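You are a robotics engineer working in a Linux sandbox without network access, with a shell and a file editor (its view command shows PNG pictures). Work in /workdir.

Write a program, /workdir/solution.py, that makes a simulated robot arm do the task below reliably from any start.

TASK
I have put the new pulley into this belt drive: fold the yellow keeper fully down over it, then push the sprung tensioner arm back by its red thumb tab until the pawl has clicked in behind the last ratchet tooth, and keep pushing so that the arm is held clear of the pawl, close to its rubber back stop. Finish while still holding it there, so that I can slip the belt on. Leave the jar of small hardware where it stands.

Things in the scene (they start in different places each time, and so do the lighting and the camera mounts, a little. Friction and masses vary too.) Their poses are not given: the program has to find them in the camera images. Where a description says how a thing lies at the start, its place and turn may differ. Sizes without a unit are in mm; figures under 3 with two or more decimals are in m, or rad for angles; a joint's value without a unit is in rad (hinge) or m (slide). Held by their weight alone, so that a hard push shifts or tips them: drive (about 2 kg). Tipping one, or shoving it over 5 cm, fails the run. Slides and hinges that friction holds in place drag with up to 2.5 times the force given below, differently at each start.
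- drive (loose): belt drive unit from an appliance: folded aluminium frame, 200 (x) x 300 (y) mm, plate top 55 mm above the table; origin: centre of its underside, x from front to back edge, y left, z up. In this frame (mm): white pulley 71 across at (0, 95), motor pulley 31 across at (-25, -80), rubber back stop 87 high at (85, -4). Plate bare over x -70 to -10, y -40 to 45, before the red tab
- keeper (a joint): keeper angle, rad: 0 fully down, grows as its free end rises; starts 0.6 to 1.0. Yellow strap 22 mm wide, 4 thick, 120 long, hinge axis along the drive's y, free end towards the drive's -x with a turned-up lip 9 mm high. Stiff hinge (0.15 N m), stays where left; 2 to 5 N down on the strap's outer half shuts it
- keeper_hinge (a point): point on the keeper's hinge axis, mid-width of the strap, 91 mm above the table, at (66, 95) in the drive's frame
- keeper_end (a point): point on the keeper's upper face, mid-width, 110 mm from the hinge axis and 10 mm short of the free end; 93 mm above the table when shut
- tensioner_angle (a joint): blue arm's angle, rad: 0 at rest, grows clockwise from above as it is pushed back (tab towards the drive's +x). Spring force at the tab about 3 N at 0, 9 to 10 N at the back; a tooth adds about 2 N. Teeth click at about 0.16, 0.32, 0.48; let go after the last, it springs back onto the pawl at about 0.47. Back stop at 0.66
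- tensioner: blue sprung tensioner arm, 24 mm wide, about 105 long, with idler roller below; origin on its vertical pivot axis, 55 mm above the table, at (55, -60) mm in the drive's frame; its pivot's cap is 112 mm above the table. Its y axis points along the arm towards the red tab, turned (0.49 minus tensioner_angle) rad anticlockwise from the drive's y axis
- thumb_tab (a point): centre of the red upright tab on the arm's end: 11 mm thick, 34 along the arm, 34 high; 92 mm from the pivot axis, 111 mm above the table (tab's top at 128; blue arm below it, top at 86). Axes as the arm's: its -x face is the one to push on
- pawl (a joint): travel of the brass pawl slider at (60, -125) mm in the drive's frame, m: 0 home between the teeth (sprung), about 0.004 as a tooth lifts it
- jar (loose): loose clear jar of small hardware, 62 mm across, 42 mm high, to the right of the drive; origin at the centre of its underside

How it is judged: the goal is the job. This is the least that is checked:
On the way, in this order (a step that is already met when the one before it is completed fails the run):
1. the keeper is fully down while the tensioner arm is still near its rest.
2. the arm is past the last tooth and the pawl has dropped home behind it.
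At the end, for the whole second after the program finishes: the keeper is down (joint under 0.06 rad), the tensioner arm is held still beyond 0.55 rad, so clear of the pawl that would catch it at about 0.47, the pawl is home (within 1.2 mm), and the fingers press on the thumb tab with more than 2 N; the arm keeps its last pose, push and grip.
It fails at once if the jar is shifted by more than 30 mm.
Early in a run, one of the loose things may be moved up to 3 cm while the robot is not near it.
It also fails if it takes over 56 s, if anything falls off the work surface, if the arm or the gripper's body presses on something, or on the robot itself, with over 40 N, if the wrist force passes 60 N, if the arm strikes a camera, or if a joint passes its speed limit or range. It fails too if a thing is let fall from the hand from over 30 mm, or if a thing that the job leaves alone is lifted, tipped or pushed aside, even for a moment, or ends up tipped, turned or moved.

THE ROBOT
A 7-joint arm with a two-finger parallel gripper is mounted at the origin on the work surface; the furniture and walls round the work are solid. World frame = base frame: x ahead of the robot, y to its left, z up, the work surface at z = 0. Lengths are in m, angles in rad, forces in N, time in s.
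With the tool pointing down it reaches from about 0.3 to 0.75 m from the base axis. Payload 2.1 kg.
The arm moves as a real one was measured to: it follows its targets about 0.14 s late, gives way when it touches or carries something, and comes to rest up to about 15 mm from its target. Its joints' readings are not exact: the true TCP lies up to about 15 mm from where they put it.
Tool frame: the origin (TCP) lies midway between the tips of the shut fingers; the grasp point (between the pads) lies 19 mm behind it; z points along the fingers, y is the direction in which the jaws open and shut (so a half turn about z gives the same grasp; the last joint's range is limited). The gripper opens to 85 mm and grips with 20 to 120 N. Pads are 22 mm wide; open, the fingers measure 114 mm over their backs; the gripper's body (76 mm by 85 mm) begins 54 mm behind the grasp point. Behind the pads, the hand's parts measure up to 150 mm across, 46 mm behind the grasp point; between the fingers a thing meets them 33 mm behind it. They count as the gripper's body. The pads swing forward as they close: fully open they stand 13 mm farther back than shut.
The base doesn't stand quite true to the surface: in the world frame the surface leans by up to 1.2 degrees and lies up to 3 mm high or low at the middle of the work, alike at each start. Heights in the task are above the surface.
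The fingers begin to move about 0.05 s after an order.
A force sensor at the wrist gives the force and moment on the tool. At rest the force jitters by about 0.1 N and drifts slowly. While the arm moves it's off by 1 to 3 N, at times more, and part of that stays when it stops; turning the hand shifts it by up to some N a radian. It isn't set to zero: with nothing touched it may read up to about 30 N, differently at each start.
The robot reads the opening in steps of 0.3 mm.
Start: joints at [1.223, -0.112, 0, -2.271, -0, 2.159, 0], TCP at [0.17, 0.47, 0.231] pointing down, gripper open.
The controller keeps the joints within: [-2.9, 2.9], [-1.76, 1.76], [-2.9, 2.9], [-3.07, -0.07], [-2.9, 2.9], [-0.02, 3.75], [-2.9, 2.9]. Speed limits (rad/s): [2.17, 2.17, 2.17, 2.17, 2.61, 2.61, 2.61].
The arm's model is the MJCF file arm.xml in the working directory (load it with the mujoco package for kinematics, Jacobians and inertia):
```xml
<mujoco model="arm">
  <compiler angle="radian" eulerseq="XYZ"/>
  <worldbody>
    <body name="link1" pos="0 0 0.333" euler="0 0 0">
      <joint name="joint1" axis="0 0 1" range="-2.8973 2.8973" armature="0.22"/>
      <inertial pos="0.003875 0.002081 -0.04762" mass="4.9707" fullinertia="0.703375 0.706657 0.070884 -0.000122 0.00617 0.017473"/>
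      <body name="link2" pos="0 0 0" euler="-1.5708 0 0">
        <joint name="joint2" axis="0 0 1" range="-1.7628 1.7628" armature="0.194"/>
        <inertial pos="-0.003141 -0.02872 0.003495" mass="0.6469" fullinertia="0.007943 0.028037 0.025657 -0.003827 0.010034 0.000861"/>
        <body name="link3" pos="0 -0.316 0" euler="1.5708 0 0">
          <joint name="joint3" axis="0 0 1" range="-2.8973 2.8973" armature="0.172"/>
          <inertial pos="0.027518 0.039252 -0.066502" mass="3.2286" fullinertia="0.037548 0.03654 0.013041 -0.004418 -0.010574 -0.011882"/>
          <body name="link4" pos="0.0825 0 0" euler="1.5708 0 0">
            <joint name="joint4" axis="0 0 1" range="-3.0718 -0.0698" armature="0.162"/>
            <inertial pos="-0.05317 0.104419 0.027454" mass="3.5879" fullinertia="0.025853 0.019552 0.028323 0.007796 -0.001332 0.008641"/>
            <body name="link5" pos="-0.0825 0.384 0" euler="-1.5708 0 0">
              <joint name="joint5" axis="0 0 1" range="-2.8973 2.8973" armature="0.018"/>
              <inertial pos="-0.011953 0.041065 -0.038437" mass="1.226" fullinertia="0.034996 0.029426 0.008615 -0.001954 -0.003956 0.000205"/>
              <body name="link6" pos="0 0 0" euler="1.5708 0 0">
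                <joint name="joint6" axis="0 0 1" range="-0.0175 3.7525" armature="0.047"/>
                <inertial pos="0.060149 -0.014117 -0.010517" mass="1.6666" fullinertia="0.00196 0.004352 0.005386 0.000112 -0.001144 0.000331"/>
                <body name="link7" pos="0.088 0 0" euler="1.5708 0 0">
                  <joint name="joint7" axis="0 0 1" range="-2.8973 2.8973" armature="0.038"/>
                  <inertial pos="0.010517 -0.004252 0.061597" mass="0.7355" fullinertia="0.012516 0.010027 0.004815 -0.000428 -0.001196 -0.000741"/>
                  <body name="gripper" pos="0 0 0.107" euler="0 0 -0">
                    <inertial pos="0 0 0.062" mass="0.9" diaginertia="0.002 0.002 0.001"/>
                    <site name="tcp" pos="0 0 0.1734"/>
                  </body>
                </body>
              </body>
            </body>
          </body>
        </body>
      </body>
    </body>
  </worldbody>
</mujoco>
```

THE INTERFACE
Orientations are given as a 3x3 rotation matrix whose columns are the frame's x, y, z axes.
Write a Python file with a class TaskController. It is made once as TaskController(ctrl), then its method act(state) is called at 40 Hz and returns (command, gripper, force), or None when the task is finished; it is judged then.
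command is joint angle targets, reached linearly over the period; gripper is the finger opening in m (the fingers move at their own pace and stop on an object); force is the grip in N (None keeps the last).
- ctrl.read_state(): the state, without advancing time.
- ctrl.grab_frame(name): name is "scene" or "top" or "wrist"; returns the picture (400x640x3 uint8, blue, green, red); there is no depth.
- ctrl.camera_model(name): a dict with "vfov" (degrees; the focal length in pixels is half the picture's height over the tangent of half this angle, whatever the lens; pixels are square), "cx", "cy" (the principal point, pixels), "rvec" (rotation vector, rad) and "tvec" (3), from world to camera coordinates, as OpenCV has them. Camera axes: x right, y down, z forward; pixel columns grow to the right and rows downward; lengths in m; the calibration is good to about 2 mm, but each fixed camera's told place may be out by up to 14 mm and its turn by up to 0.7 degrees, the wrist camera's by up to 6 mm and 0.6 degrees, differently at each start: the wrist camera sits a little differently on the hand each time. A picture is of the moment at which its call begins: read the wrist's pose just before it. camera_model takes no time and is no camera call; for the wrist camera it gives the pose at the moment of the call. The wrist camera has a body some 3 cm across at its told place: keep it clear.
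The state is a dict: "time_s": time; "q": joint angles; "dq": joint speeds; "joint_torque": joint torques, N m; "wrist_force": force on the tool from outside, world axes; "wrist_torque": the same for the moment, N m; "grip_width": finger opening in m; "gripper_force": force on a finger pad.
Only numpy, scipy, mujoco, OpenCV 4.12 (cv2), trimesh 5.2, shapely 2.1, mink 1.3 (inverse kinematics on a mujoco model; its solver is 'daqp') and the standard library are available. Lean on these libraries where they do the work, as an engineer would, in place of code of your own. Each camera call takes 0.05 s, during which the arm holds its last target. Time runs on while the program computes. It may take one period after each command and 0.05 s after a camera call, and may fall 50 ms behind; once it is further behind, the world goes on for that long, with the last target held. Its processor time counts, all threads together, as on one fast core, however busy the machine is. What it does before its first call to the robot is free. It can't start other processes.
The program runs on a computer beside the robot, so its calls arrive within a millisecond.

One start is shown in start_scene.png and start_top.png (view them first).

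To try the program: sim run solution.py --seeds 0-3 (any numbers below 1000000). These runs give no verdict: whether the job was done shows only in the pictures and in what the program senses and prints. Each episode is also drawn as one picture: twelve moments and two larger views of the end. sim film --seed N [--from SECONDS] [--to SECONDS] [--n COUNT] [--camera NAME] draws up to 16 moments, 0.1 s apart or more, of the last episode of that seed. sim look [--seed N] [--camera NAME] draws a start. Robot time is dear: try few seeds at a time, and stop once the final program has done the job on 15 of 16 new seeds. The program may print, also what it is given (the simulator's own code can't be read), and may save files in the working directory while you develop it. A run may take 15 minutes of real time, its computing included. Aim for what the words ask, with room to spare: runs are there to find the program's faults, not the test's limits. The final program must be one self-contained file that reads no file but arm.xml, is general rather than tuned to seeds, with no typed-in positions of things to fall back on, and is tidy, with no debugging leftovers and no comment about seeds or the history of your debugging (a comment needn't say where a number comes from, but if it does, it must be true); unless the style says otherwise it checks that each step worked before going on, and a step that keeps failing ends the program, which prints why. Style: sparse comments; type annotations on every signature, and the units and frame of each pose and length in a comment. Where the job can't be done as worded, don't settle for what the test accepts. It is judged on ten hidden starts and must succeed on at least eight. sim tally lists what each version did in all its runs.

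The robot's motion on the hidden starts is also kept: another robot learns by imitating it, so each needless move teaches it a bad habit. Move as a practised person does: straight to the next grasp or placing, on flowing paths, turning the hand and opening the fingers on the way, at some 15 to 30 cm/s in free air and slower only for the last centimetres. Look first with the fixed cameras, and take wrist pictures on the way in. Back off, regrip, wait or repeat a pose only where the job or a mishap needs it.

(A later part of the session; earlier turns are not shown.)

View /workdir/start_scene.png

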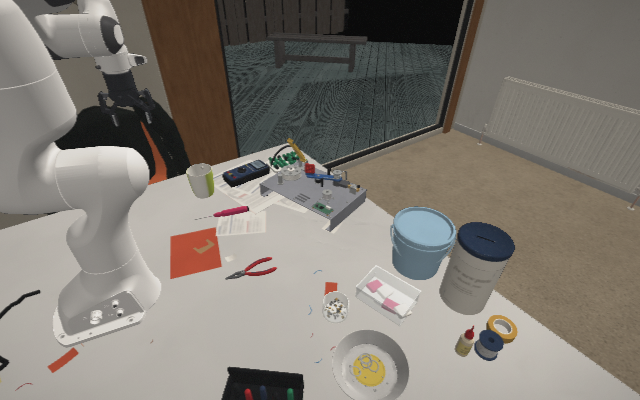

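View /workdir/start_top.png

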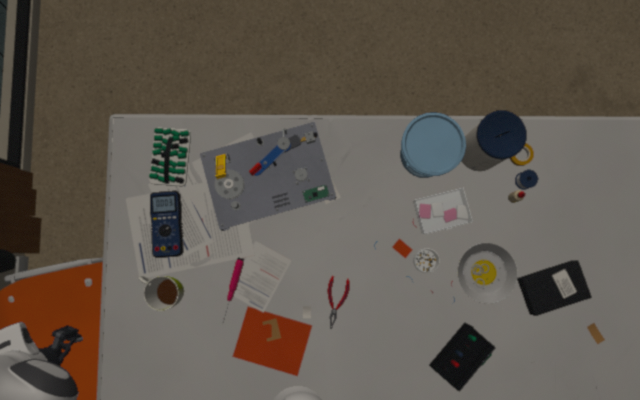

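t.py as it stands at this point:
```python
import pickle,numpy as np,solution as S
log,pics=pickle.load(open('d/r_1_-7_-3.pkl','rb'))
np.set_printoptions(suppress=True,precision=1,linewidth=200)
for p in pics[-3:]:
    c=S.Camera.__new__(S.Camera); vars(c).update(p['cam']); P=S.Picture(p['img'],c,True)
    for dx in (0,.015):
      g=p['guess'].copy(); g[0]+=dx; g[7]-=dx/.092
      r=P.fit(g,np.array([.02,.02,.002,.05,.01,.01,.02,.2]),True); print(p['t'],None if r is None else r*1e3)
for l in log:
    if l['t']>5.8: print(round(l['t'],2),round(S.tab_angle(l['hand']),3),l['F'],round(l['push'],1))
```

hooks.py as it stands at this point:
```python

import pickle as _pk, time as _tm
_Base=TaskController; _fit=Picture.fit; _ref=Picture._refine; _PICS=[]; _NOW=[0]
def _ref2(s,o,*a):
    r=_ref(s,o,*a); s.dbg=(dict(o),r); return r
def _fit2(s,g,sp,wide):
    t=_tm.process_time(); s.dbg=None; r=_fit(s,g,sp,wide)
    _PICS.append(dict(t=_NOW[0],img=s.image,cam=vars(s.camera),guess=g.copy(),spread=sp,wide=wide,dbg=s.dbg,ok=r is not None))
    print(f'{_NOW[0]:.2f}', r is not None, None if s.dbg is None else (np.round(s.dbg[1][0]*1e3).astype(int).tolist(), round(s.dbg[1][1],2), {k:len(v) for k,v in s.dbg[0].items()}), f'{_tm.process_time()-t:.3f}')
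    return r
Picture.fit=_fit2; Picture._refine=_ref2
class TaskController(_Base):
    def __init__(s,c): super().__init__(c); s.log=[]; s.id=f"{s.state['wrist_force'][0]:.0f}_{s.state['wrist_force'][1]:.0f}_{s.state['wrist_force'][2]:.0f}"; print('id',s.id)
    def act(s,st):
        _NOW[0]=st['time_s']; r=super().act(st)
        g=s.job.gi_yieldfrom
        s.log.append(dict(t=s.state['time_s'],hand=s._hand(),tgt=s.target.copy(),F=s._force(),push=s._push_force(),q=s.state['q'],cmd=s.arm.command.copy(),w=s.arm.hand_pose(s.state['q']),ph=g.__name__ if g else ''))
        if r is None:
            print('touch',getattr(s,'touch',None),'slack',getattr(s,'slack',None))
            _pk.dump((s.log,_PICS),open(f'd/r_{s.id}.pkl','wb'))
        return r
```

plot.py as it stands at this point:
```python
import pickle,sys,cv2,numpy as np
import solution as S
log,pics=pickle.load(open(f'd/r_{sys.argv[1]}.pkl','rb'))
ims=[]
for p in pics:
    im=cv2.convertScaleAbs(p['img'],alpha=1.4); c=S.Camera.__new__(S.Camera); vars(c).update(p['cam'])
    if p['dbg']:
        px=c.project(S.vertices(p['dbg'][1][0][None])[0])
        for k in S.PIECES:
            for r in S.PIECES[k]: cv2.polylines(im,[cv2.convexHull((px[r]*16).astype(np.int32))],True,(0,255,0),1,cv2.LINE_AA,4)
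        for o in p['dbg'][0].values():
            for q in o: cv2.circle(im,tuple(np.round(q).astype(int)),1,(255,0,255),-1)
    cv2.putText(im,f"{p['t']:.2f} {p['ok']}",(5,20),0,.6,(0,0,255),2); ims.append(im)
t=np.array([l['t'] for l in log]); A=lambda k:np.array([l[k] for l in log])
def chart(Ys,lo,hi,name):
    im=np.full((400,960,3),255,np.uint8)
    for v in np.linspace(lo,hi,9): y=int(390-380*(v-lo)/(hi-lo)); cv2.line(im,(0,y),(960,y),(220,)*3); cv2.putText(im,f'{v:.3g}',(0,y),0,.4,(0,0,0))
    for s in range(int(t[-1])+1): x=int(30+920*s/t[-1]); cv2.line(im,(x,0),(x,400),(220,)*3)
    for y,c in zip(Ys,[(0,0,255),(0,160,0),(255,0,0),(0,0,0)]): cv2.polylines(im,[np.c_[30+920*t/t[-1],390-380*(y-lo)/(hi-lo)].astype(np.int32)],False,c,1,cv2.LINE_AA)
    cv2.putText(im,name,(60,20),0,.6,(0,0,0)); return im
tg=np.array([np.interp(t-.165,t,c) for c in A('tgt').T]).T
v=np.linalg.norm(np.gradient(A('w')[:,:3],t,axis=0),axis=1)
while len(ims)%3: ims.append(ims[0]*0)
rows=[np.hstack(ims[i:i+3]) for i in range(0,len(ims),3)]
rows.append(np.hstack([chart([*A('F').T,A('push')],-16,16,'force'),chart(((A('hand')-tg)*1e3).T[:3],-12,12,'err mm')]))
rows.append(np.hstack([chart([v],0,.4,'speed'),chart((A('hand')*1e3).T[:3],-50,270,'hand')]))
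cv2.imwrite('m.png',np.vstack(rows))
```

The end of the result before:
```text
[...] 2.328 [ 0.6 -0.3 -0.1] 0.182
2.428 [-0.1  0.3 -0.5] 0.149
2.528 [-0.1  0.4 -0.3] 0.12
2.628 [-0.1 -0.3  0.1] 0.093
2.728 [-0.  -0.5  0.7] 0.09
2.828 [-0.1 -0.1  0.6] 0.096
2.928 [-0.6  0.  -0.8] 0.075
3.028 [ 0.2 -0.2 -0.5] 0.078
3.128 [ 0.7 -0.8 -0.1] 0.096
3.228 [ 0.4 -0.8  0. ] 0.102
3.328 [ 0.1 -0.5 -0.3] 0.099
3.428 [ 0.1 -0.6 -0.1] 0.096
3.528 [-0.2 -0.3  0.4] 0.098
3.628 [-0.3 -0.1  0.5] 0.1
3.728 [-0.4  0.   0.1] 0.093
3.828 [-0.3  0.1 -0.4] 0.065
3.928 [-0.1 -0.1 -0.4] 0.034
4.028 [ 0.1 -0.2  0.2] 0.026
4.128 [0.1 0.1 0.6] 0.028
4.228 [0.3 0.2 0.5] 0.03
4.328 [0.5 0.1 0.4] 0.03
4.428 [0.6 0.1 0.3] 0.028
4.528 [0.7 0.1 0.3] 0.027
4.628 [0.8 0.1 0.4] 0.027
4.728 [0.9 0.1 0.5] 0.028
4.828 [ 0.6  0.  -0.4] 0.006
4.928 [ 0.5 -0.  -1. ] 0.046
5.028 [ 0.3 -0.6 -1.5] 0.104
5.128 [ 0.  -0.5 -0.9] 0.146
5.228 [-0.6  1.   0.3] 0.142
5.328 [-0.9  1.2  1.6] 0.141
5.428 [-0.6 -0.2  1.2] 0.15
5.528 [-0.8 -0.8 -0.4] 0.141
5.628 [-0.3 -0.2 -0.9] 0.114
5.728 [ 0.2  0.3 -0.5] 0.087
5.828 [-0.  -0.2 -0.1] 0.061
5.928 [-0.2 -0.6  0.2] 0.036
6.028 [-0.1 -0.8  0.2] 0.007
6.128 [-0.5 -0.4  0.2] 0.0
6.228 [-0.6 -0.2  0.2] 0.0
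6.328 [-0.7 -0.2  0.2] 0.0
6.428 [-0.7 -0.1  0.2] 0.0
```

```bash
cd /workdir; cat > hooks.py <<'E'

import pickle as _pk, time as _tm
_Base=TaskController; _fit=Picture.fit; _ref=Picture._refine; _PICS=[]; _NOW=[0]
def _ref2(s,o,*a):
    r=_ref(s,o,*a); s.dbg=(dict(o),(r[0].copy(),r[1])); return r
def _fit2(s,g,sp,needed,wide):
    t=_tm.process_time(); s.dbg=None; r=_fit(s,g,sp,needed,wide)
    _PICS.append(dict(t=_NOW[0],img=s.image,hid=s.hidden,cam=vars(s.camera),guess=g.copy(),spread=sp,needed=needed,wide=wide,dbg=s.dbg,ok=r is not None))
    print(f'{_NOW[0]:.2f}', r is not None, None if s.dbg is None else (np.round(s.dbg[1][0]*1e3).astype(int).tolist(), ' '.join(f'{k[0]}{len(s.dbg[0][k])}:{v:.2f}' for k,v in s.dbg[1][1].items())), f'{_tm.process_time()-t:.3f}', f'implied {tab_angle(_TC[0]._hand()):.3f}' if needed=='arm' else '')
    return r
Picture.fit=_fit2; Picture._refine=_ref2; _TC=[]
class TaskController(_Base):
    def __init__(s,c): super().__init__(c); _TC.append(s); s.log=[]; s.id=f"{s.state['wrist_force'][0]:.0f}_{s.state['wrist_force'][1]:.0f}_{s.state['wrist_force'][2]:.0f}"; print('id',s.id); s.ph=''
    def act(s,st):
        _NOW[0]=st['time_s']; r=super().act(st)
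        g=s.job.gi_yieldfrom; ph=g.__name__ if g else ''
        if ph!=s.ph: s.ph=ph; print(f"  {st['time_s']:.2f} {ph} hand",np.round(s._hand()*1e3,1).tolist(),'F',np.round(s._force(),1).tolist(),round(st['grip_width'],4))
        s.log.append(dict(t=s.state['time_s'],hand=s._hand(),tgt=s.target.copy(),F=s._force(),push=s._push_force(),q=s.state['q'],cmd=s.arm.command.copy(),w=s.arm.tool(s.state['q'])[0],ph=ph,gw=st['grip_width'],gf=st['gripper_force']))
        if r is None:
            print('tips',s.fingertips,round(s.fingertip_score,2),'q7 min',round(min(l['q'][6] for l in s.log),2))
            _pk.dump((s.log,_PICS),open(f'd/r_{s.id}.pkl','wb'))
        return r
E
sed -i "s/-16,16,'force'/-24,24,'force'/; s/t-.165/t-.13/" plot.py
sed -i "s/^    if p\['dbg'\]:/    cv2.drawContours(im,cv2.findContours(p['hid'],0,1)[0],-1,(255,255,0),1)\n    if p['dbg']:/" plot.py
cat solution.py hooks.py > dev.py; sim run dev.py --seeds 0-1
```

```text
seed 0: ran (9.27 s, 0.07 s of it while the program computed)
  peaks (forces smoothed over 0.04 s; joint_speed as a share of its limit): {'wrist_N': 22.19, 'joint_speed': 0.7}
  printed:
    id 4_7_-12
    0.00 True ([581, 17, 0, -393, 0, 0, 946, 0], 'k62:1.00 t30:1.00 a23:1.00 p264:0.93') 0.015 
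      0.00 _reach_keeper hand [-552.4, 261.4, 231.2, 1614.7] F [0.0, 0.0, 0.0] 0.0854
    2.40 True ([583, 20, 7, -379, -14, 22, 928, -2], 'k135:0.95 t123:1.00 a59:0.85 p126:0.97') 0.016 
    2.62 True ([584, 20, 6, -378, -20, 24, 931, -3], 'k110:0.90 t123:0.98 a136:1.00 p127:0.94') 0.020 
    2.90 True ([586, 2, 6, -377, -21, 23, 932, -4], 'k129:0.91 t147:0.98 a148:0.81 p115:0.94') 0.016 
    3.27 True ([586, 2, 6, -378, -21, 25, 932, -5], 'k143:0.89 t82:0.98 a82:1.00 p112:0.95') 0.016 
      3.35 _fold_keeper hand [34.4, 95.5, 183.2, 1570.5] F [-0.0, -0.2, -0.2] 0.0
    3.67 True ([586, 2, 6, -378, -22, 25, 887, -5], 'k144:0.94 t95:1.00 a141:0.99 p105:0.90') 0.016 
      4.75 _reach_tab hand [-20.5, 95.6, 93.4, 1570.6] F [-2.7, -0.8, 8.3] 0.0
    5.05 True ([585, 2, 8, -384, -22, 25, 6, -7], 'k133:0.79 t157:0.90 a104:0.65 p45:0.80') 0.020 
    5.17 True ([586, 2, 7, -382, -19, 26, 25, -7], 'k135:0.85 t139:0.96 a88:0.98 p78:0.81') 0.020 
      5.80 _pinch_tab hand [9.3, 23.9, 101.5, 2060.4] F [-2.1, -0.4, -0.5] 0.0305
      5.95 _push_tensioner hand [11.5, 22.0, 101.5, 2061.1] F [2.1, 1.3, -1.4] 0.0102
    6.58 True ([584, 1, 5, -378, -20, 27, 25, 261], 't51:1.00 a73:1.00 p61:0.97') 0.008 implied 0.285
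    6.90 True ([584, 1, 5, -380, -20, 27, 25, 437], 't51:1.00 a73:1.00 p58:0.97') 0.008 implied 0.459
      7.40 _check_hold hand [66.0, 32.0, 99.8, 1443.6] F [-7.9, 2.7, 20.7] 0.0102
    7.85 True ([583, 1, 5, -373, -21, 25, 24, 631], 'k95:0.87 t51:1.00 a73:0.99 p31:0.84') 0.012 implied 0.618
    Holding the tensioner at 0.6312047832890165 rad with 7.6 N.
      7.85  hand [66.8, 31.9, 99.8, 1433.6] F [-7.2, 3.0, 20.1] 0.0102
    tips [254. 283.] 0.98 q7 min -1.84
seed 1: ran (8.61 s, 0.06 s of it while the program computed)
  peaks (forces smoothed over 0.04 s; joint_speed as a share of its limit): {'wrist_N': 22.07, 'joint_speed': 0.75}
  printed:
    id 1_-7_-3
    0.00 True ([580, 42, 0, 194, 1, 1, 729, 0], 'k83:1.00 t27:1.00 a19:1.00 p264:1.00') 0.015 
      0.00 _reach_keeper hand [-319.0, 498.9, 230.8, 1028.1] F [0.0, 0.0, 0.0] 0.0854
    2.08 True ([600, 33, 8, 206, -1, 16, 693, 0], 'k113:1.00 p105:1.00') 0.012 
    2.30 True ([623, 20, 7, 202, -19, 16, 723, -3], 'k123:0.97 t72:0.85 p114:1.00') 0.012 
    2.58 True ([623, 19, 7, 203, -26, 15, 730, -4], 'k147:0.93 t156:0.96 a139:0.68 p117:0.94') 0.020 
    2.85 True ([623, 19, 7, 203, -27, 15, 733, -5], 'k152:0.88 t87:0.97 a135:0.93 p96:0.95') 0.020 
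      2.92 _fold_keeper hand [17.5, 96.0, 172.8, 1570.2] F [-0.2, 0.2, -0.3] 0.0
    3.25 True ([623, 18, 7, 202, -27, 16, 657, -5], 'k118:0.88 t109:0.89 a80:0.84 p95:0.85') 0.020 
      4.10 _reach_tab hand [-20.0, 93.8, 93.3, 1570.2] F [-3.0, -0.3, 7.9] 0.0
    4.40 True ([623, 18, 8, 202, -30, 17, 11, -6], 'k129:0.78 t107:0.82 a123:0.56 p36:0.97') 0.015 
    4.53 True ([623, 18, 7, 199, -26, 16, 24, -7], 'k128:0.85 t142:0.98 a89:0.97 p75:0.72') 0.019 
      5.15 _pinch_tab hand [10.4, 23.7, 101.0, 2060.0] F [0.5, 1.5, 0.0] 0.0305
      5.30 _push_tensioner hand [12.1, 21.7, 100.8, 2060.2] F [1.4, -0.1, -1.6] 0.0102
    5.92 True ([622, 17, 6, 204, -27, 17, 24, 263], 't46:1.00 a73:1.00 p63:1.00') 0.008 implied 0.291
    6.25 True ([622, 17, 5, 203, -27, 17, 24, 440], 't46:1.00 a73:1.00 p62:0.98') 0.008 implied 0.465
      6.75 _check_hold hand [66.4, 32.3, 99.2, 1443.8] F [-11.4, 0.4, 19.5] 0.0102
    7.20 True ([621, 17, 6, 207, -29, 15, 23, 633], 'k97:0.89 t46:1.00 a73:0.99 p42:0.60') 0.015 implied 0.622
    Holding the tensioner at 0.6333053609786511 rad with 10.8 N.
      7.20  hand [67.3, 32.2, 99.2, 1433.7] F [-10.8, 0.5, 18.8] 0.0102
    tips [236. 279.] 0.96 q7 min -2.41
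seed 0 drawn, picture: /workdir/pics/film_9_0.png
seed 1 drawn, picture: /workdir/pics/film_9_1.png
2 run
```

```bash
cd /workdir; python plot.py 1_-7_-3
```

View /workdir/m.png

View /workdir/pics/film_9_1.png

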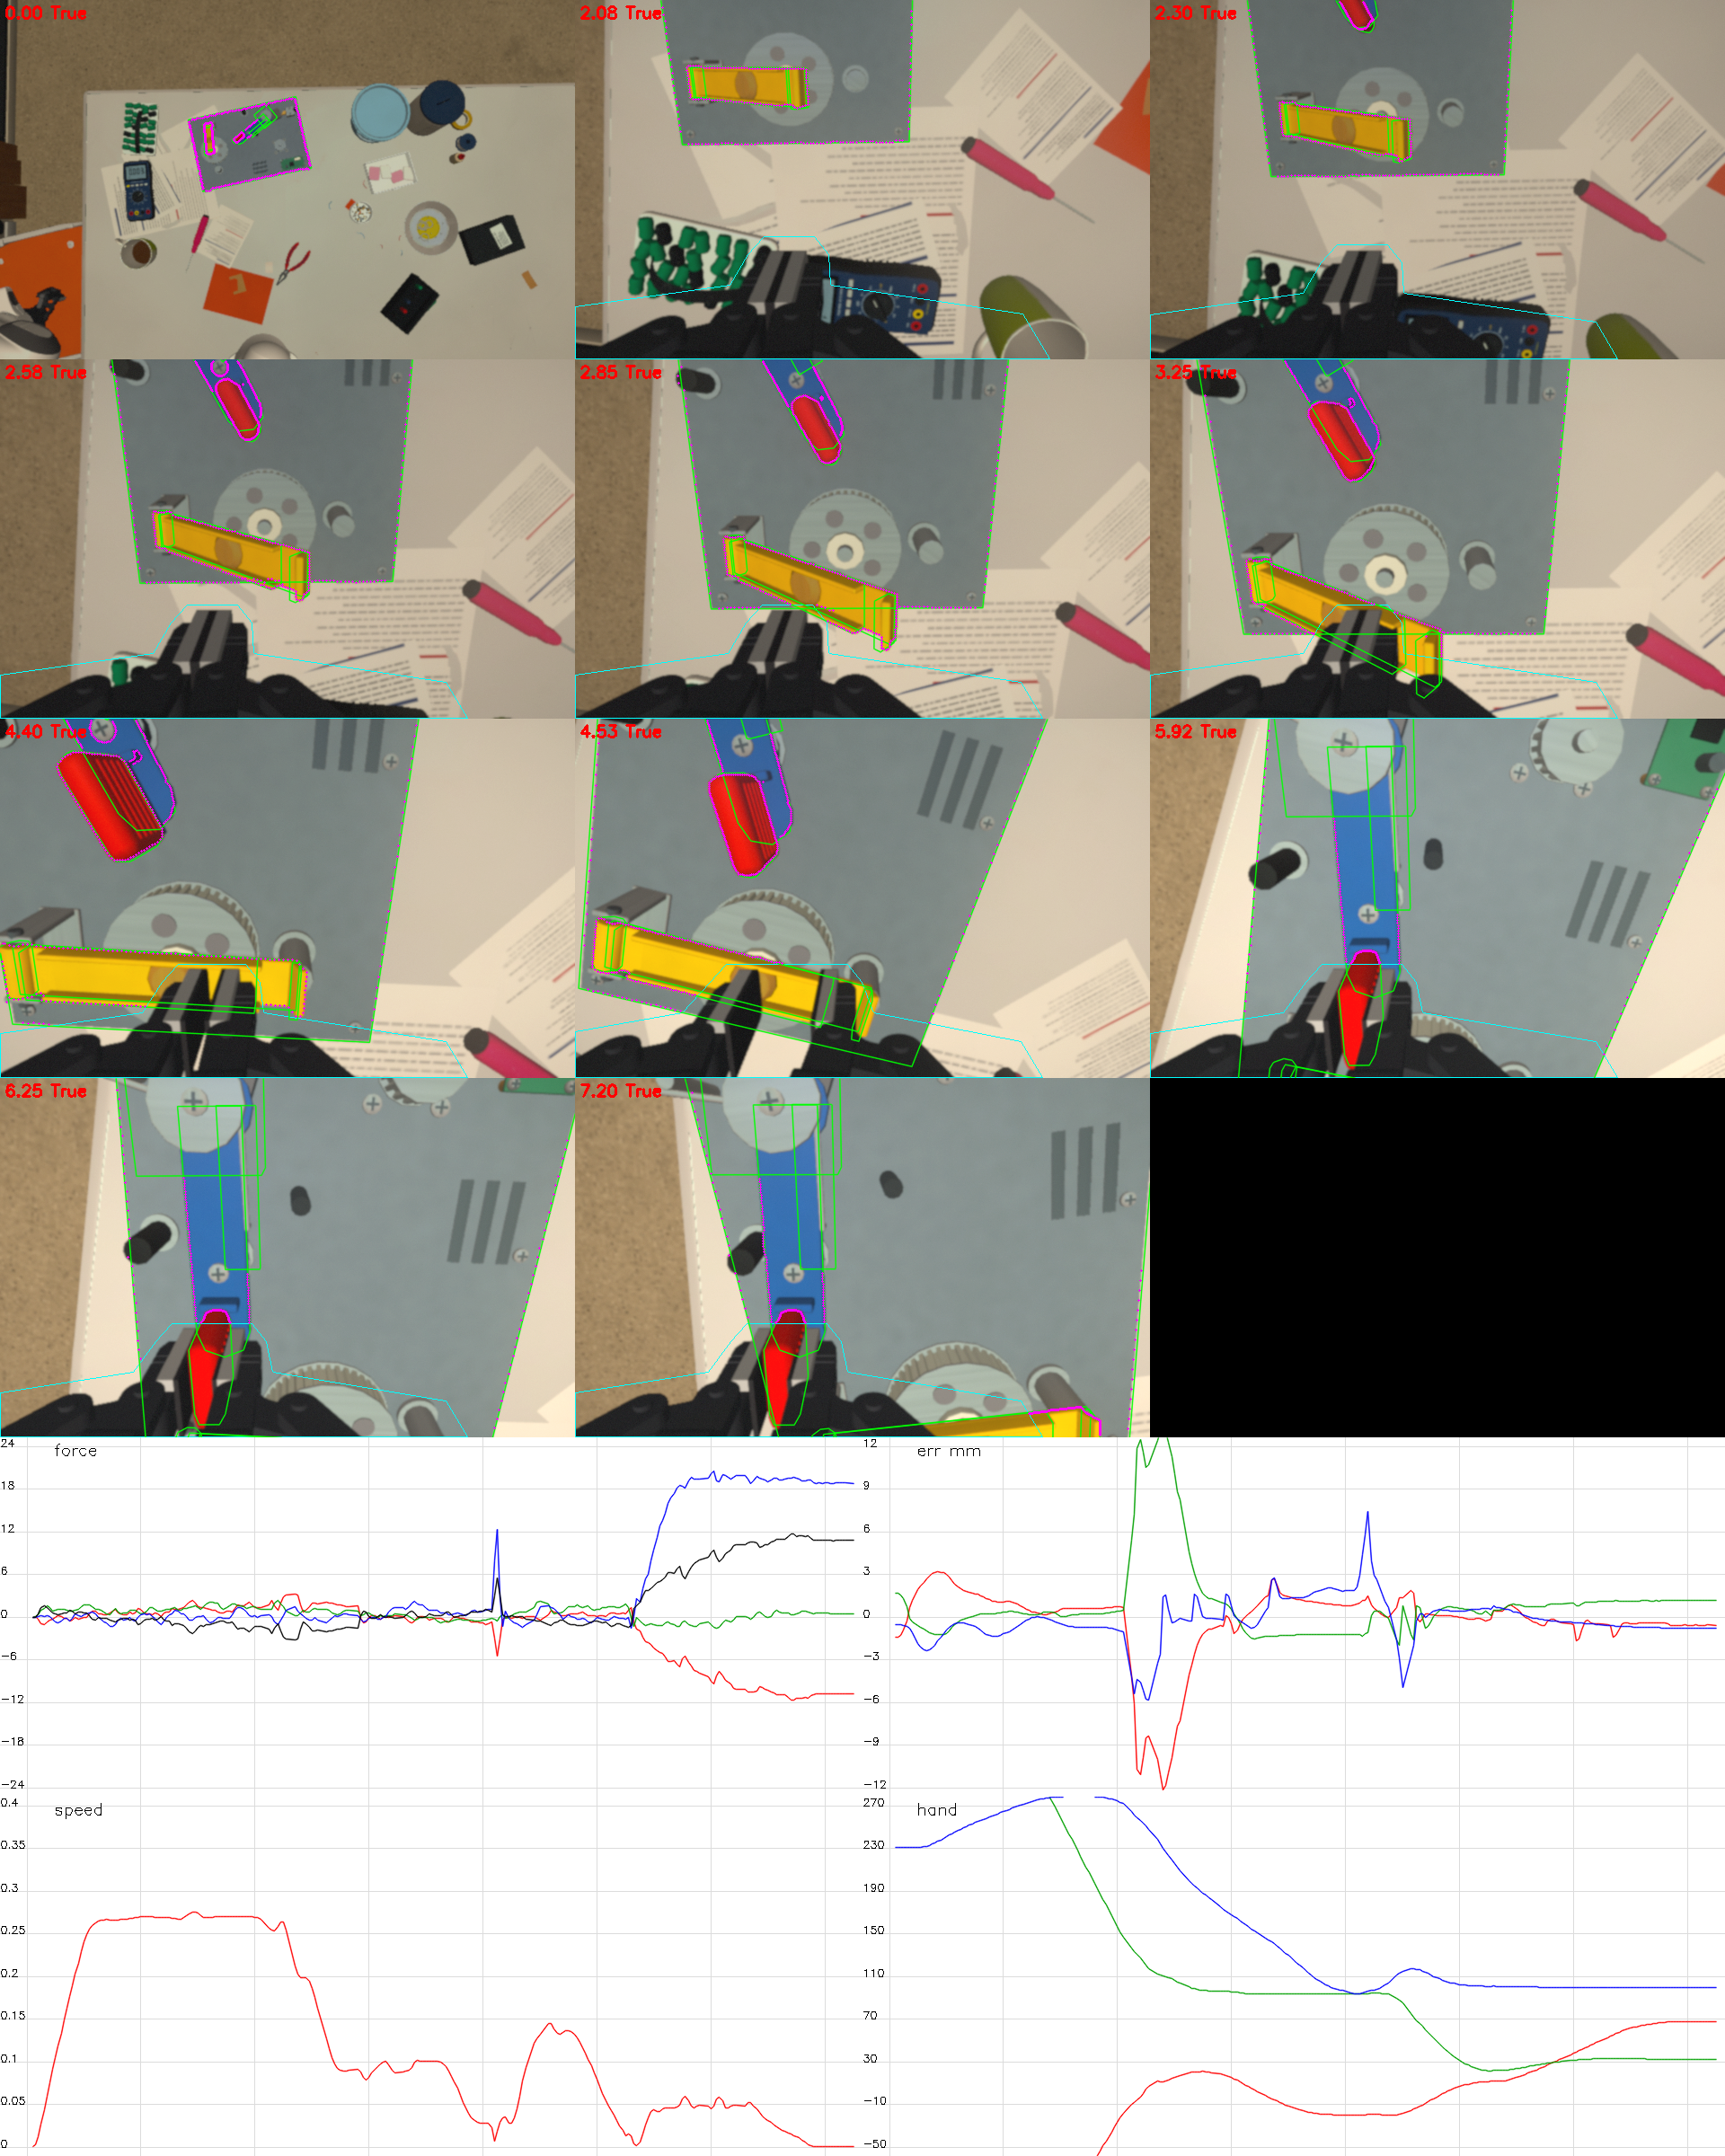

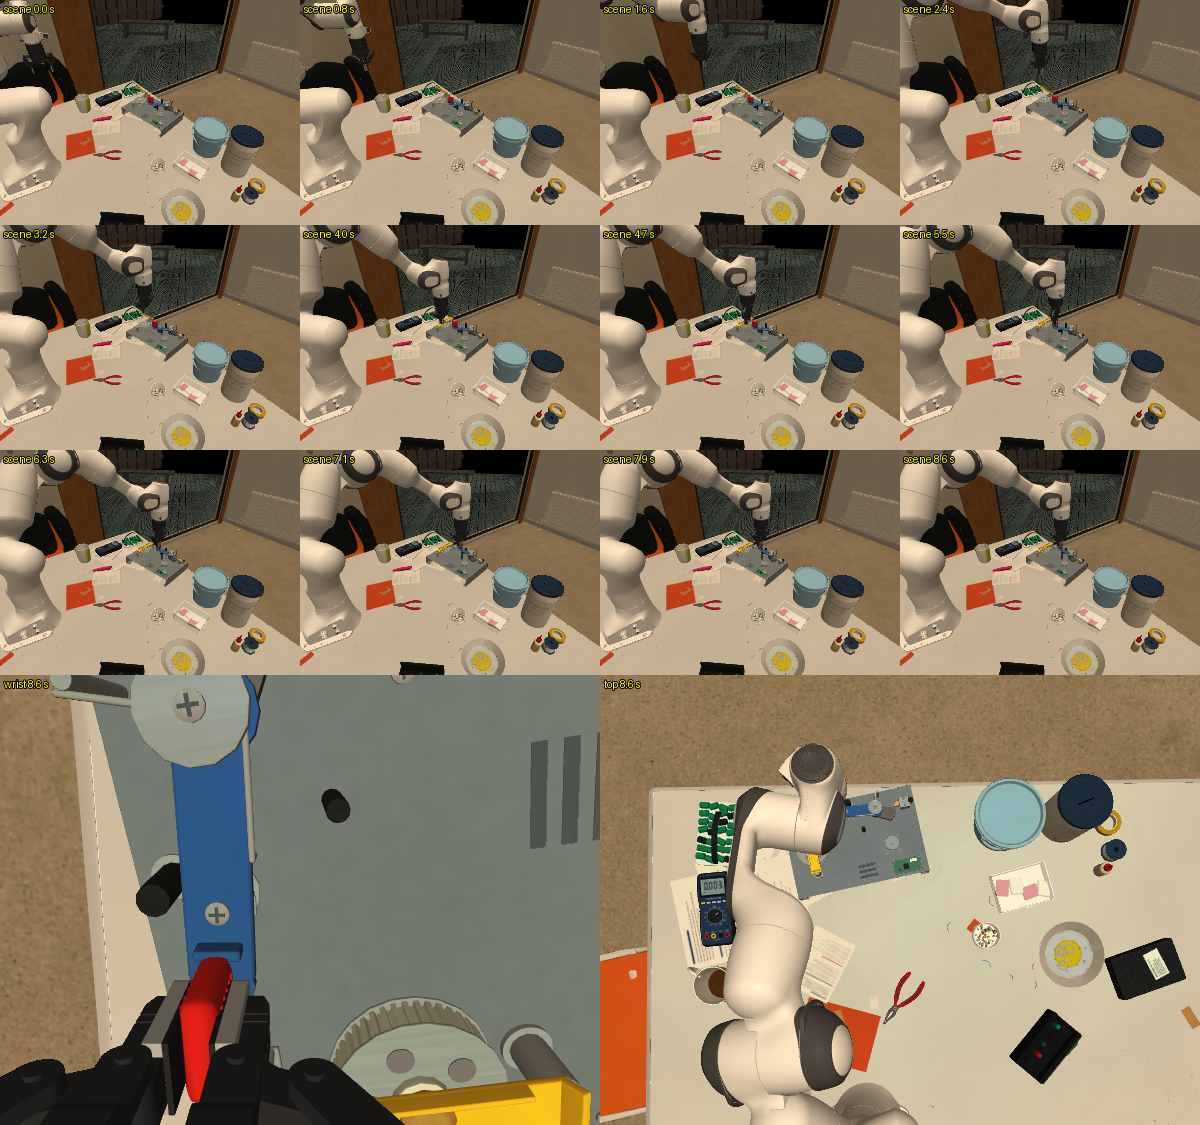

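```bash
cd /workdir; cat > t.py <<'E'
import pickle,numpy as np,solution as S,sys
log,pics=pickle.load(open(f'd/r_{sys.argv[1]}.pkl','rb'))
np.set_printoptions(suppress=True,precision=2,linewidth=200)
t=np.array([l['t'] for l in log]); q=np.array([l['q'] for l in log]); v=np.diff(q,axis=0)/np.diff(t)[:,None]
print(np.abs(v).max(0),t[np.abs(v).argmax(0)])
for l,vv in zip(log,v):
    if l['t']>4: print(round(l['t'],2),l['ph'][:8],(l['hand']*1e3).round(0),round(S.tab_angle(l['hand']),3),l['F'].round(1),round(l['push'],1),round(l['gw']*1e3,1),round(l['gf']),round(vv[6],2))
E
python t.py 1_-7_-3
```

```text
[0.39 0.66 0.35 0.52 0.52 0.3  1.81] [4.58 2.23 1.1  2.2  2.23 2.45 4.45]
4.03 _fold_ke [ -20.   94.   95. 1570.] 0.036 [-1.  -0.5  0.9] 1.0 0.0 1 -0.03
4.05 _fold_ke [ -20.   94.   94. 1570.] 0.036 [-1.  -0.3  1. ] 1.0 0.0 1 -0.03
4.08 _fold_ke [ -20.   94.   94. 1570.] 0.036 [-0.7 -0.2  1. ] 0.7 0.0 1 -0.03
4.1 _reach_t [ -20.   94.   93. 1570.] 0.036 [-3.  -0.3  7.9] 3.0 0.0 9 -0.02
4.12 _reach_t [ -20.   94.   93. 1570.] 0.037 [-5.5 -0.6 12.3] 5.5 -0.0 5 -0.0
4.15 _reach_t [ -20.   94.   94. 1570.] 0.037 [-3.1  0.1  2.8] 3.1 0.0 0 -0.0
4.17 _reach_t [ -20.   94.   95. 1570.] 0.037 [-0.3  0.3 -1.4] 0.3 0.0 0 0.0
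4.2 _reach_t [ -19.   94.   96. 1570.] 0.039 [-0.1 -0.2  0.8] 0.1 0.0 0 -0.0
4.22 _reach_t [ -19.   94.   97. 1570.] 0.041 [-0.1 -0.1 -0.1] 0.1 0.0 0 0.0
4.25 _reach_t [ -19.   94.   97. 1571.] 0.041 [-0.2  0.2 -0.6] 0.2 0.0 0 -0.0
4.28 _reach_t [ -19.   94.   98. 1572.] 0.04 [-0.1  0.4 -0.8] 0.1 0.0 0 -0.05
4.3 _reach_t [ -20.   94.   99. 1576.] 0.039 [ 0.1  0.6 -1. ] -0.1 0.0 0 -0.14
4.33 _reach_t [ -20.   94.  100. 1582.] 0.037 [-0.1  0.7 -1.3] 0.1 0.0 0 -0.28
4.35 _reach_t [ -20.   94.  102. 1592.] 0.036 [-0.2  0.7 -1.4] 0.0 0.0 0 -0.51
4.38 _reach_t [ -20.   93.  104. 1608.] 0.034 [ 0.1  0.7 -1.1] -0.3 2.4 0 -1.39
4.45 _reach_t [ -20.   90.  111. 1722.] 0.026 [ 0.   1.3 -0.5] -0.5 5.8 0 -1.81
4.47 _reach_t [ -20.   88.  113. 1766.] 0.023 [-0.2  2.   0.4] -0.6 16.9 0 -1.66
4.5 _reach_t [ -19.   85.  115. 1804.] 0.02 [-0.4  2.2  1.4] -0.5 20.7 0 -1.62
4.58 _reach_t [ -16.   75.  117. 1913.] 0.01 [0.3 1.8 1.6] -1.1 24.4 0 -1.31
4.6 _reach_t [ -14.   72.  117. 1940.] 0.006 [0.9 0.9 1.4] -1.2 35.9 0 -1.09
4.62 _reach_t [ -13.   69.  117. 1963.] 0.003 [0.8 0.4 1.2] -0.9 39.0 0 -0.97
4.65 _reach_t [ -12.   66.  116. 1981.] 0.0 [0.6 0.5 0.7] -0.7 40.0 0 -0.88
4.67 _reach_t [ -11.   63.  115. 1997.] -0.001 [0.2 0.5 0.3] -0.4 40.0 0 -0.8
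4.7 _reach_t [  -9.   60.  114. 2010.] -0.001 [ 0.1  0.7 -0.3] -0.4 40.0 0 -0.71
4.72 _reach_t [  -8.   57.  113. 2022.] -0.001 [ 0.2  1.  -0.1] -0.7 40.0 0 -0.62
4.75 _reach_t [  -6.   55.  111. 2031.] 0.0 [0.3 1.4 0.3] -1.0 40.0 0 -0.53
4.78 _reach_t [  -5.   52.  110. 2038.] 0.001 [0.5 1.4 0.1] -1.1 40.0 0 -0.46
4.8 _reach_t [  -3.   49.  109. 2043.] 0.002 [ 0.4  1.4 -0.1] -1.0 40.0 0 -0.4
4.83 _reach_t [  -2.   47.  108. 2048.] 0.003 [ 0.4  1.6 -0.3] -1.2 40.0 0 -0.36
4.85 _reach_t [  -0.   44.  107. 2051.] 0.003 [ 0.6  1.5 -0.3] -1.2 40.0 0 -0.31
4.88 _reach_t [   1.   42.  106. 2053.] 0.003 [ 0.7  1.3 -0.1] -1.2 40.0 0 -0.28
4.9 _reach_t [   3.   39.  105. 2055.] 0.004 [ 0.5  1.5 -0.3] -1.1 40.0 0 -0.25
4.92 _reach_t [   4.   37.  104. 2057.] 0.004 [ 0.2  1.5 -0.7] -0.9 40.0 0 -0.22
4.95 _reach_t [   5.   35.  103. 2058.] 0.003 [ 0.1  1.1 -0.8] -0.7 40.0 0 -0.19
4.97 _reach_t [   6.   33.  103. 2058.] 0.003 [ 0.2  1.  -0.4] -0.6 40.0 0 -0.17
5.0 _reach_t [   7.   31.  102. 2059.] 0.003 [ 0.1  1.  -0.1] -0.6 40.0 0 -0.15
5.03 _reach_t [   8.   29.  102. 2059.] 0.002 [ 0.2  1.1 -0.2] -0.7 40.0 0 -0.13
5.05 _reach_t [   8.   28.  102. 2060.] 0.002 [ 0.2  1.3 -0.4] -0.8 40.0 0 -0.11
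5.08 _reach_t [   9.   27.  101. 2060.] 0.001 [ 0.1  1.4 -0.4] -0.7 40.0 0 -0.09
5.1 _reach_t [   9.   26.  101. 2060.] 0.001 [ 0.4  1.5 -0.4] -1.0 37.6 0 -0.08
5.12 _reach_t [  10.   25.  101. 2060.] 0.001 [ 0.6  1.5 -0.2] -1.3 34.2 0 -0.07
5.15 _pinch_t [  10.   24.  101. 2060.] 0.0 [0.5 1.5 0. ] -1.1 30.5 0 -0.06
5.17 _pinch_t [  11.   23.  101. 2060.] 0.0 [ 0.4  1.4 -0.1] -1.0 26.8 0 -0.04
5.2 _pinch_t [  11.   22.  101. 2060.] -0.0 [ 0.4  1.3 -0.1] -1.0 23.1 0 -0.03
5.22 _pinch_t [  11.   22.  101. 2060.] -0.001 [ 0.5  1.6 -0.2] -1.2 19.3 0 -0.01
5.25 _pinch_t [  11.   21.  101. 2060.] -0.001 [ 0.5  1.8 -0.4] -1.3 15.6 0 -0.0
5.28 _pinch_t [  12.   21.  101. 2060.] -0.001 [ 0.9  1.3 -0. ] -1.5 11.9 3 -0.01
5.3 _push_te [  12.   22.  101. 2060.] 0.007 [ 1.4 -0.1 -1.6] -1.2 10.2 48 -0.0
5.33 _push_te [  12.   22.  101. 2060.] 0.006 [-0.7 -1.3  0. ] 1.2 10.2 50 0.0
5.35 _push_te [  12.   22.  101. 2060.] 0.006 [-1.7 -0.1  2.6] 1.6 10.2 49 0.05
5.38 _push_te [  12.   22.  101. 2059.] 0.007 [-2.  -0.6  2.1] 2.0 10.2 49 0.13
5.4 _push_te [  12.   22.  101. 2056.] 0.009 [-2.9 -0.9  4. ] 3.0 10.2 50 0.23
5.42 _push_te [  13.   22.  101. 2050.] 0.015 [-3.5 -1.1  5.4] 3.7 10.2 50 0.33
5.45 _push_te [  13.   22.  100. 2041.] 0.023 [-3.6 -1.   6. ] 3.7 10.2 50 0.4
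5.47 _push_te [  14.   23.  100. 2031.] 0.033 [-3.9 -0.9  7.9] 3.9 10.2 50 0.46
5.5 _push_te [  15.   23.  100. 2020.] 0.045 [-4.3 -1.   9.4] 4.4 10.2 51 0.49
5.53 _push_te [  16.   24.  100. 2008.] 0.057 [-4.7 -1.2 11.2] 4.8 10.2 51 0.5
5.55 _push_te [  17.   24.  100. 1996.] 0.068 [-4.9 -1.2 12.8] 5.0 10.2 51 0.5
5.58 _push_te [  18.   25.  100. 1983.] 0.079 [-5.1 -1.2 13.6] 5.2 10.2 51 0.5
5.6 _push_te [  19.   25.  100. 1971.] 0.092 [-5.6 -0.8 14.5] 5.6 10.2 51 0.5
5.62 _push_te [  20.   26.  100. 1958.] 0.104 [-6.3 -0.6 16. ] 6.2 10.2 52 0.51
5.65 _push_te [  21.   26.  100. 1945.] 0.116 [-6.2 -1.  16.8] 6.2 10.2 52 0.52
5.67 _push_te [  22.   27.  100. 1932.] 0.129 [-6.1 -1.1 17.4] 6.1 10.2 52 0.52
5.7 _push_te [  23.   27.  100. 1919.] 0.141 [-6.7 -1.3 18.1] 6.8 10.2 52 0.52
5.72 _push_te [  24.   28.  100. 1906.] 0.154 [-7.  -1.4 18.5] 7.2 10.2 52 0.53
5.75 _push_te [  26.   28.  100. 1892.] 0.168 [-5.9 -0.7 18.4] 5.9 10.2 52 0.56
5.78 _push_te [  27.   29.  100. 1878.] 0.184 [-5.5 -0.5 18.1] 5.4 10.2 52 0.58
5.8 _push_te [  28.   29.  100. 1863.] 0.2 [-6.4 -1.  19.1] 6.4 10.2 52 0.58
5.83 _push_te [  30.   29.  100. 1849.] 0.213 [-6.9 -1.2 19.7] 7.0 10.2 52 0.55
5.85 _push_te [  31.   30.  100. 1835.] 0.225 [-7.5 -1.3 19.4] 7.6 10.2 52 0.52
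5.88 _push_te [  32.   30.  100. 1822.] 0.238 [-7.6 -1.3 19.4] 7.7 10.2 52 0.51
5.9 _push_te [  33.   30.  100. 1809.] 0.251 [-8.  -0.9 19.4] 8.0 10.2 52 0.54
5.97 _push_te [  37.   31.  100. 1767.] 0.291 [-8.4 -0.6 19.5] 8.4 10.2 52 0.48
6.0 _push_te [  38.   31.  100. 1755.] 0.304 [-9.  -1.  20.1] 9.1 10.2 52 0.46
6.03 _push_te [  39.   32.  100. 1743.] 0.315 [-9.4 -1.5 20.6] 9.5 10.2 52 0.53
6.05 _push_te [  40.   32.  100. 1730.] 0.329 [-8.3 -1.6 19.2] 8.4 10.2 52 0.57
6.08 _push_te [  42.   32.  100. 1714.] 0.345 [-7.7 -1.4 19. ] 7.8 10.2 52 0.57
6.1 _push_te [  43.   32.  100. 1699.] 0.361 [-8.3 -0.8 20. ] 8.3 10.2 52 0.56
6.12 _push_te [  44.   32.  100. 1685.] 0.374 [-8.9 -0.5 19.8] 8.9 10.2 52 0.53
6.15 _push_te [  45.   33.   99. 1672.] 0.386 [-9.2 -0.6 19.6] 9.2 10.2 52 0.51
6.17 _push_te [  47.   33.   99. 1659.] 0.399 [-9.4 -0.7 19.4] 9.5 10.2 52 0.5
6.2 _push_te [  48.   33.   99. 1646.] 0.412 [-10.   -0.4  19.6] 10.0 10.2 52 0.51
6.22 _push_te [  49.   33.   99. 1632.] 0.425 [-10.2   0.1  19.9] 10.2 10.2 52 0.53
6.3 _push_te [  53.   33.   99. 1590.] 0.465 [-10.2   0.1  19.9] 10.2 10.2 52 0.47
6.33 _push_te [  54.   33.   99. 1578.] 0.478 [-10.5  -0.   19.5] 10.5 10.2 52 0.46
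6.35 _push_te [  55.   33.   99. 1566.] 0.493 [-10.6  -0.3  18.7] 10.5 10.2 52 0.51
6.38 _push_te [  56.   33.   99. 1553.] 0.506 [-10.6  -0.   19.2] 10.5 10.2 52 0.49
6.4 _push_te [  58.   33.   99. 1540.] 0.518 [-10.4   0.5  19.7] 10.4 10.2 52 0.44
6.42 _push_te [  59.   33.   99. 1528.] 0.53 [-9.8  0.7 19.5] 9.8 10.2 52 0.39
6.45 _push_te [  60.   33.   99. 1518.] 0.54 [-9.9  0.4 19.4] 9.9 10.2 52 0.36
6.47 _push_te [  61.   33.   99. 1508.] 0.549 [-10.2   0.1  19.2] 10.1 10.2 52 0.34
6.5 _push_te [  61.   33.   99. 1500.] 0.558 [-10.3  -0.1  19. ] 10.2 10.2 52 0.31
6.53 _push_te [  62.   33.   99. 1491.] 0.566 [-10.5   0.   19.3] 10.5 10.2 52 0.28
6.55 _push_te [  63.   33.   99. 1484.] 0.573 [-10.7   0.6  19.6] 10.7 10.2 52 0.26
6.58 _push_te [  63.   33.   99. 1477.] 0.58 [-10.9   1.   19.5] 10.9 10.2 52 0.23
6.6 _push_te [  64.   33.   99. 1471.] 0.586 [-11.    0.7  19.3] 11.0 10.2 52 0.21
6.62 _push_te [  64.   33.   99. 1465.] 0.592 [-10.9   0.5  19.3] 10.9 10.2 52 0.2
6.65 _push_te [  65.   32.   99. 1460.] 0.597 [-11.    0.5  19.4] 10.9 10.2 52 0.18
6.67 _push_te [  65.   32.   99. 1455.] 0.601 [-11.3   0.5  19.5] 11.2 10.2 52 0.16
6.7 _push_te [  66.   32.   99. 1451.] 0.606 [-11.7   0.4  19.6] 11.7 10.2 52 0.15
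6.72 _push_te [  66.   32.   99. 1447.] 0.61 [-11.7   0.3  19.6] 11.7 10.2 52 0.14
6.75 _check_h [  66.   32.   99. 1444.] 0.613 [-11.4   0.4  19.5] 11.4 10.2 52 0.12
6.78 _check_h [  67.   32.   99. 1441.] 0.616 [-11.4   0.6  19.3] 11.4 10.2 52 0.1
6.8 _check_h [  67.   32.   99. 1438.] 0.619 [-11.4   0.8  19.2] 11.4 10.2 52 0.08
6.83 _check_h [  67.   32.   99. 1436.] 0.621 [-11.3   0.8  19.1] 11.4 10.2 52 0.06
6.85 _check_h [  67.   32.   99. 1435.] 0.622 [-11.4   0.7  19.3] 11.4 10.2 52 0.04
6.88 _check_h [  67.   32.   99. 1434.] 0.622 [-11.1   0.6  19.2] 11.1 10.2 52 0.01
6.9 _check_h [  67.   32.   99. 1434.] 0.622 [-10.9   0.5  18.9] 10.9 10.2 52 0.0
6.92 _check_h [  67.   32.   99. 1434.] 0.622 [-10.9   0.5  18.8] 10.8 10.2 52 -0.0
6.95 _check_h [  67.   32.   99. 1434.] 0.622 [-10.8   0.6  18.8] 10.8 10.2 52 0.0
6.97 _check_h [  67.   32.   99. 1434.] 0.622 [-10.8   0.5  18.8] 10.8 10.2 52 -0.0
7.0 _check_h [  67.   32.   99. 1434.] 0.622 [-10.8   0.5  18.8] 10.8 10.2 52 -0.0
7.03 _check_h [  67.   32.   99. 1434.] 0.622 [-10.8   0.5  18.9] 10.8 10.2 52 0.0
7.05 _check_h [  67.   32.   99. 1434.] 0.622 [-10.8   0.5  18.8] 10.8 10.2 52 0.0
7.08 _check_h [  67.   32.   99. 1434.] 0.622 [-10.8   0.5  18.8] 10.7 10.2 52 0.0
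7.1 _check_h [  67.   32.   99. 1434.] 0.622 [-10.8   0.5  18.9] 10.8 10.2 52 0.0
7.12 _check_h [  67.   32.   99. 1434.] 0.622 [-10.8   0.5  18.9] 10.8 10.2 52 -0.0
7.15 _check_h [  67.   32.   99. 1434.] 0.622 [-10.8   0.5  18.9] 10.8 10.2 52 -0.0
7.17 _check_h [  67.   32.   99. 1434.] 0.622 [-10.8   0.5  18.8] 10.7 10.2 52 -0.0
```

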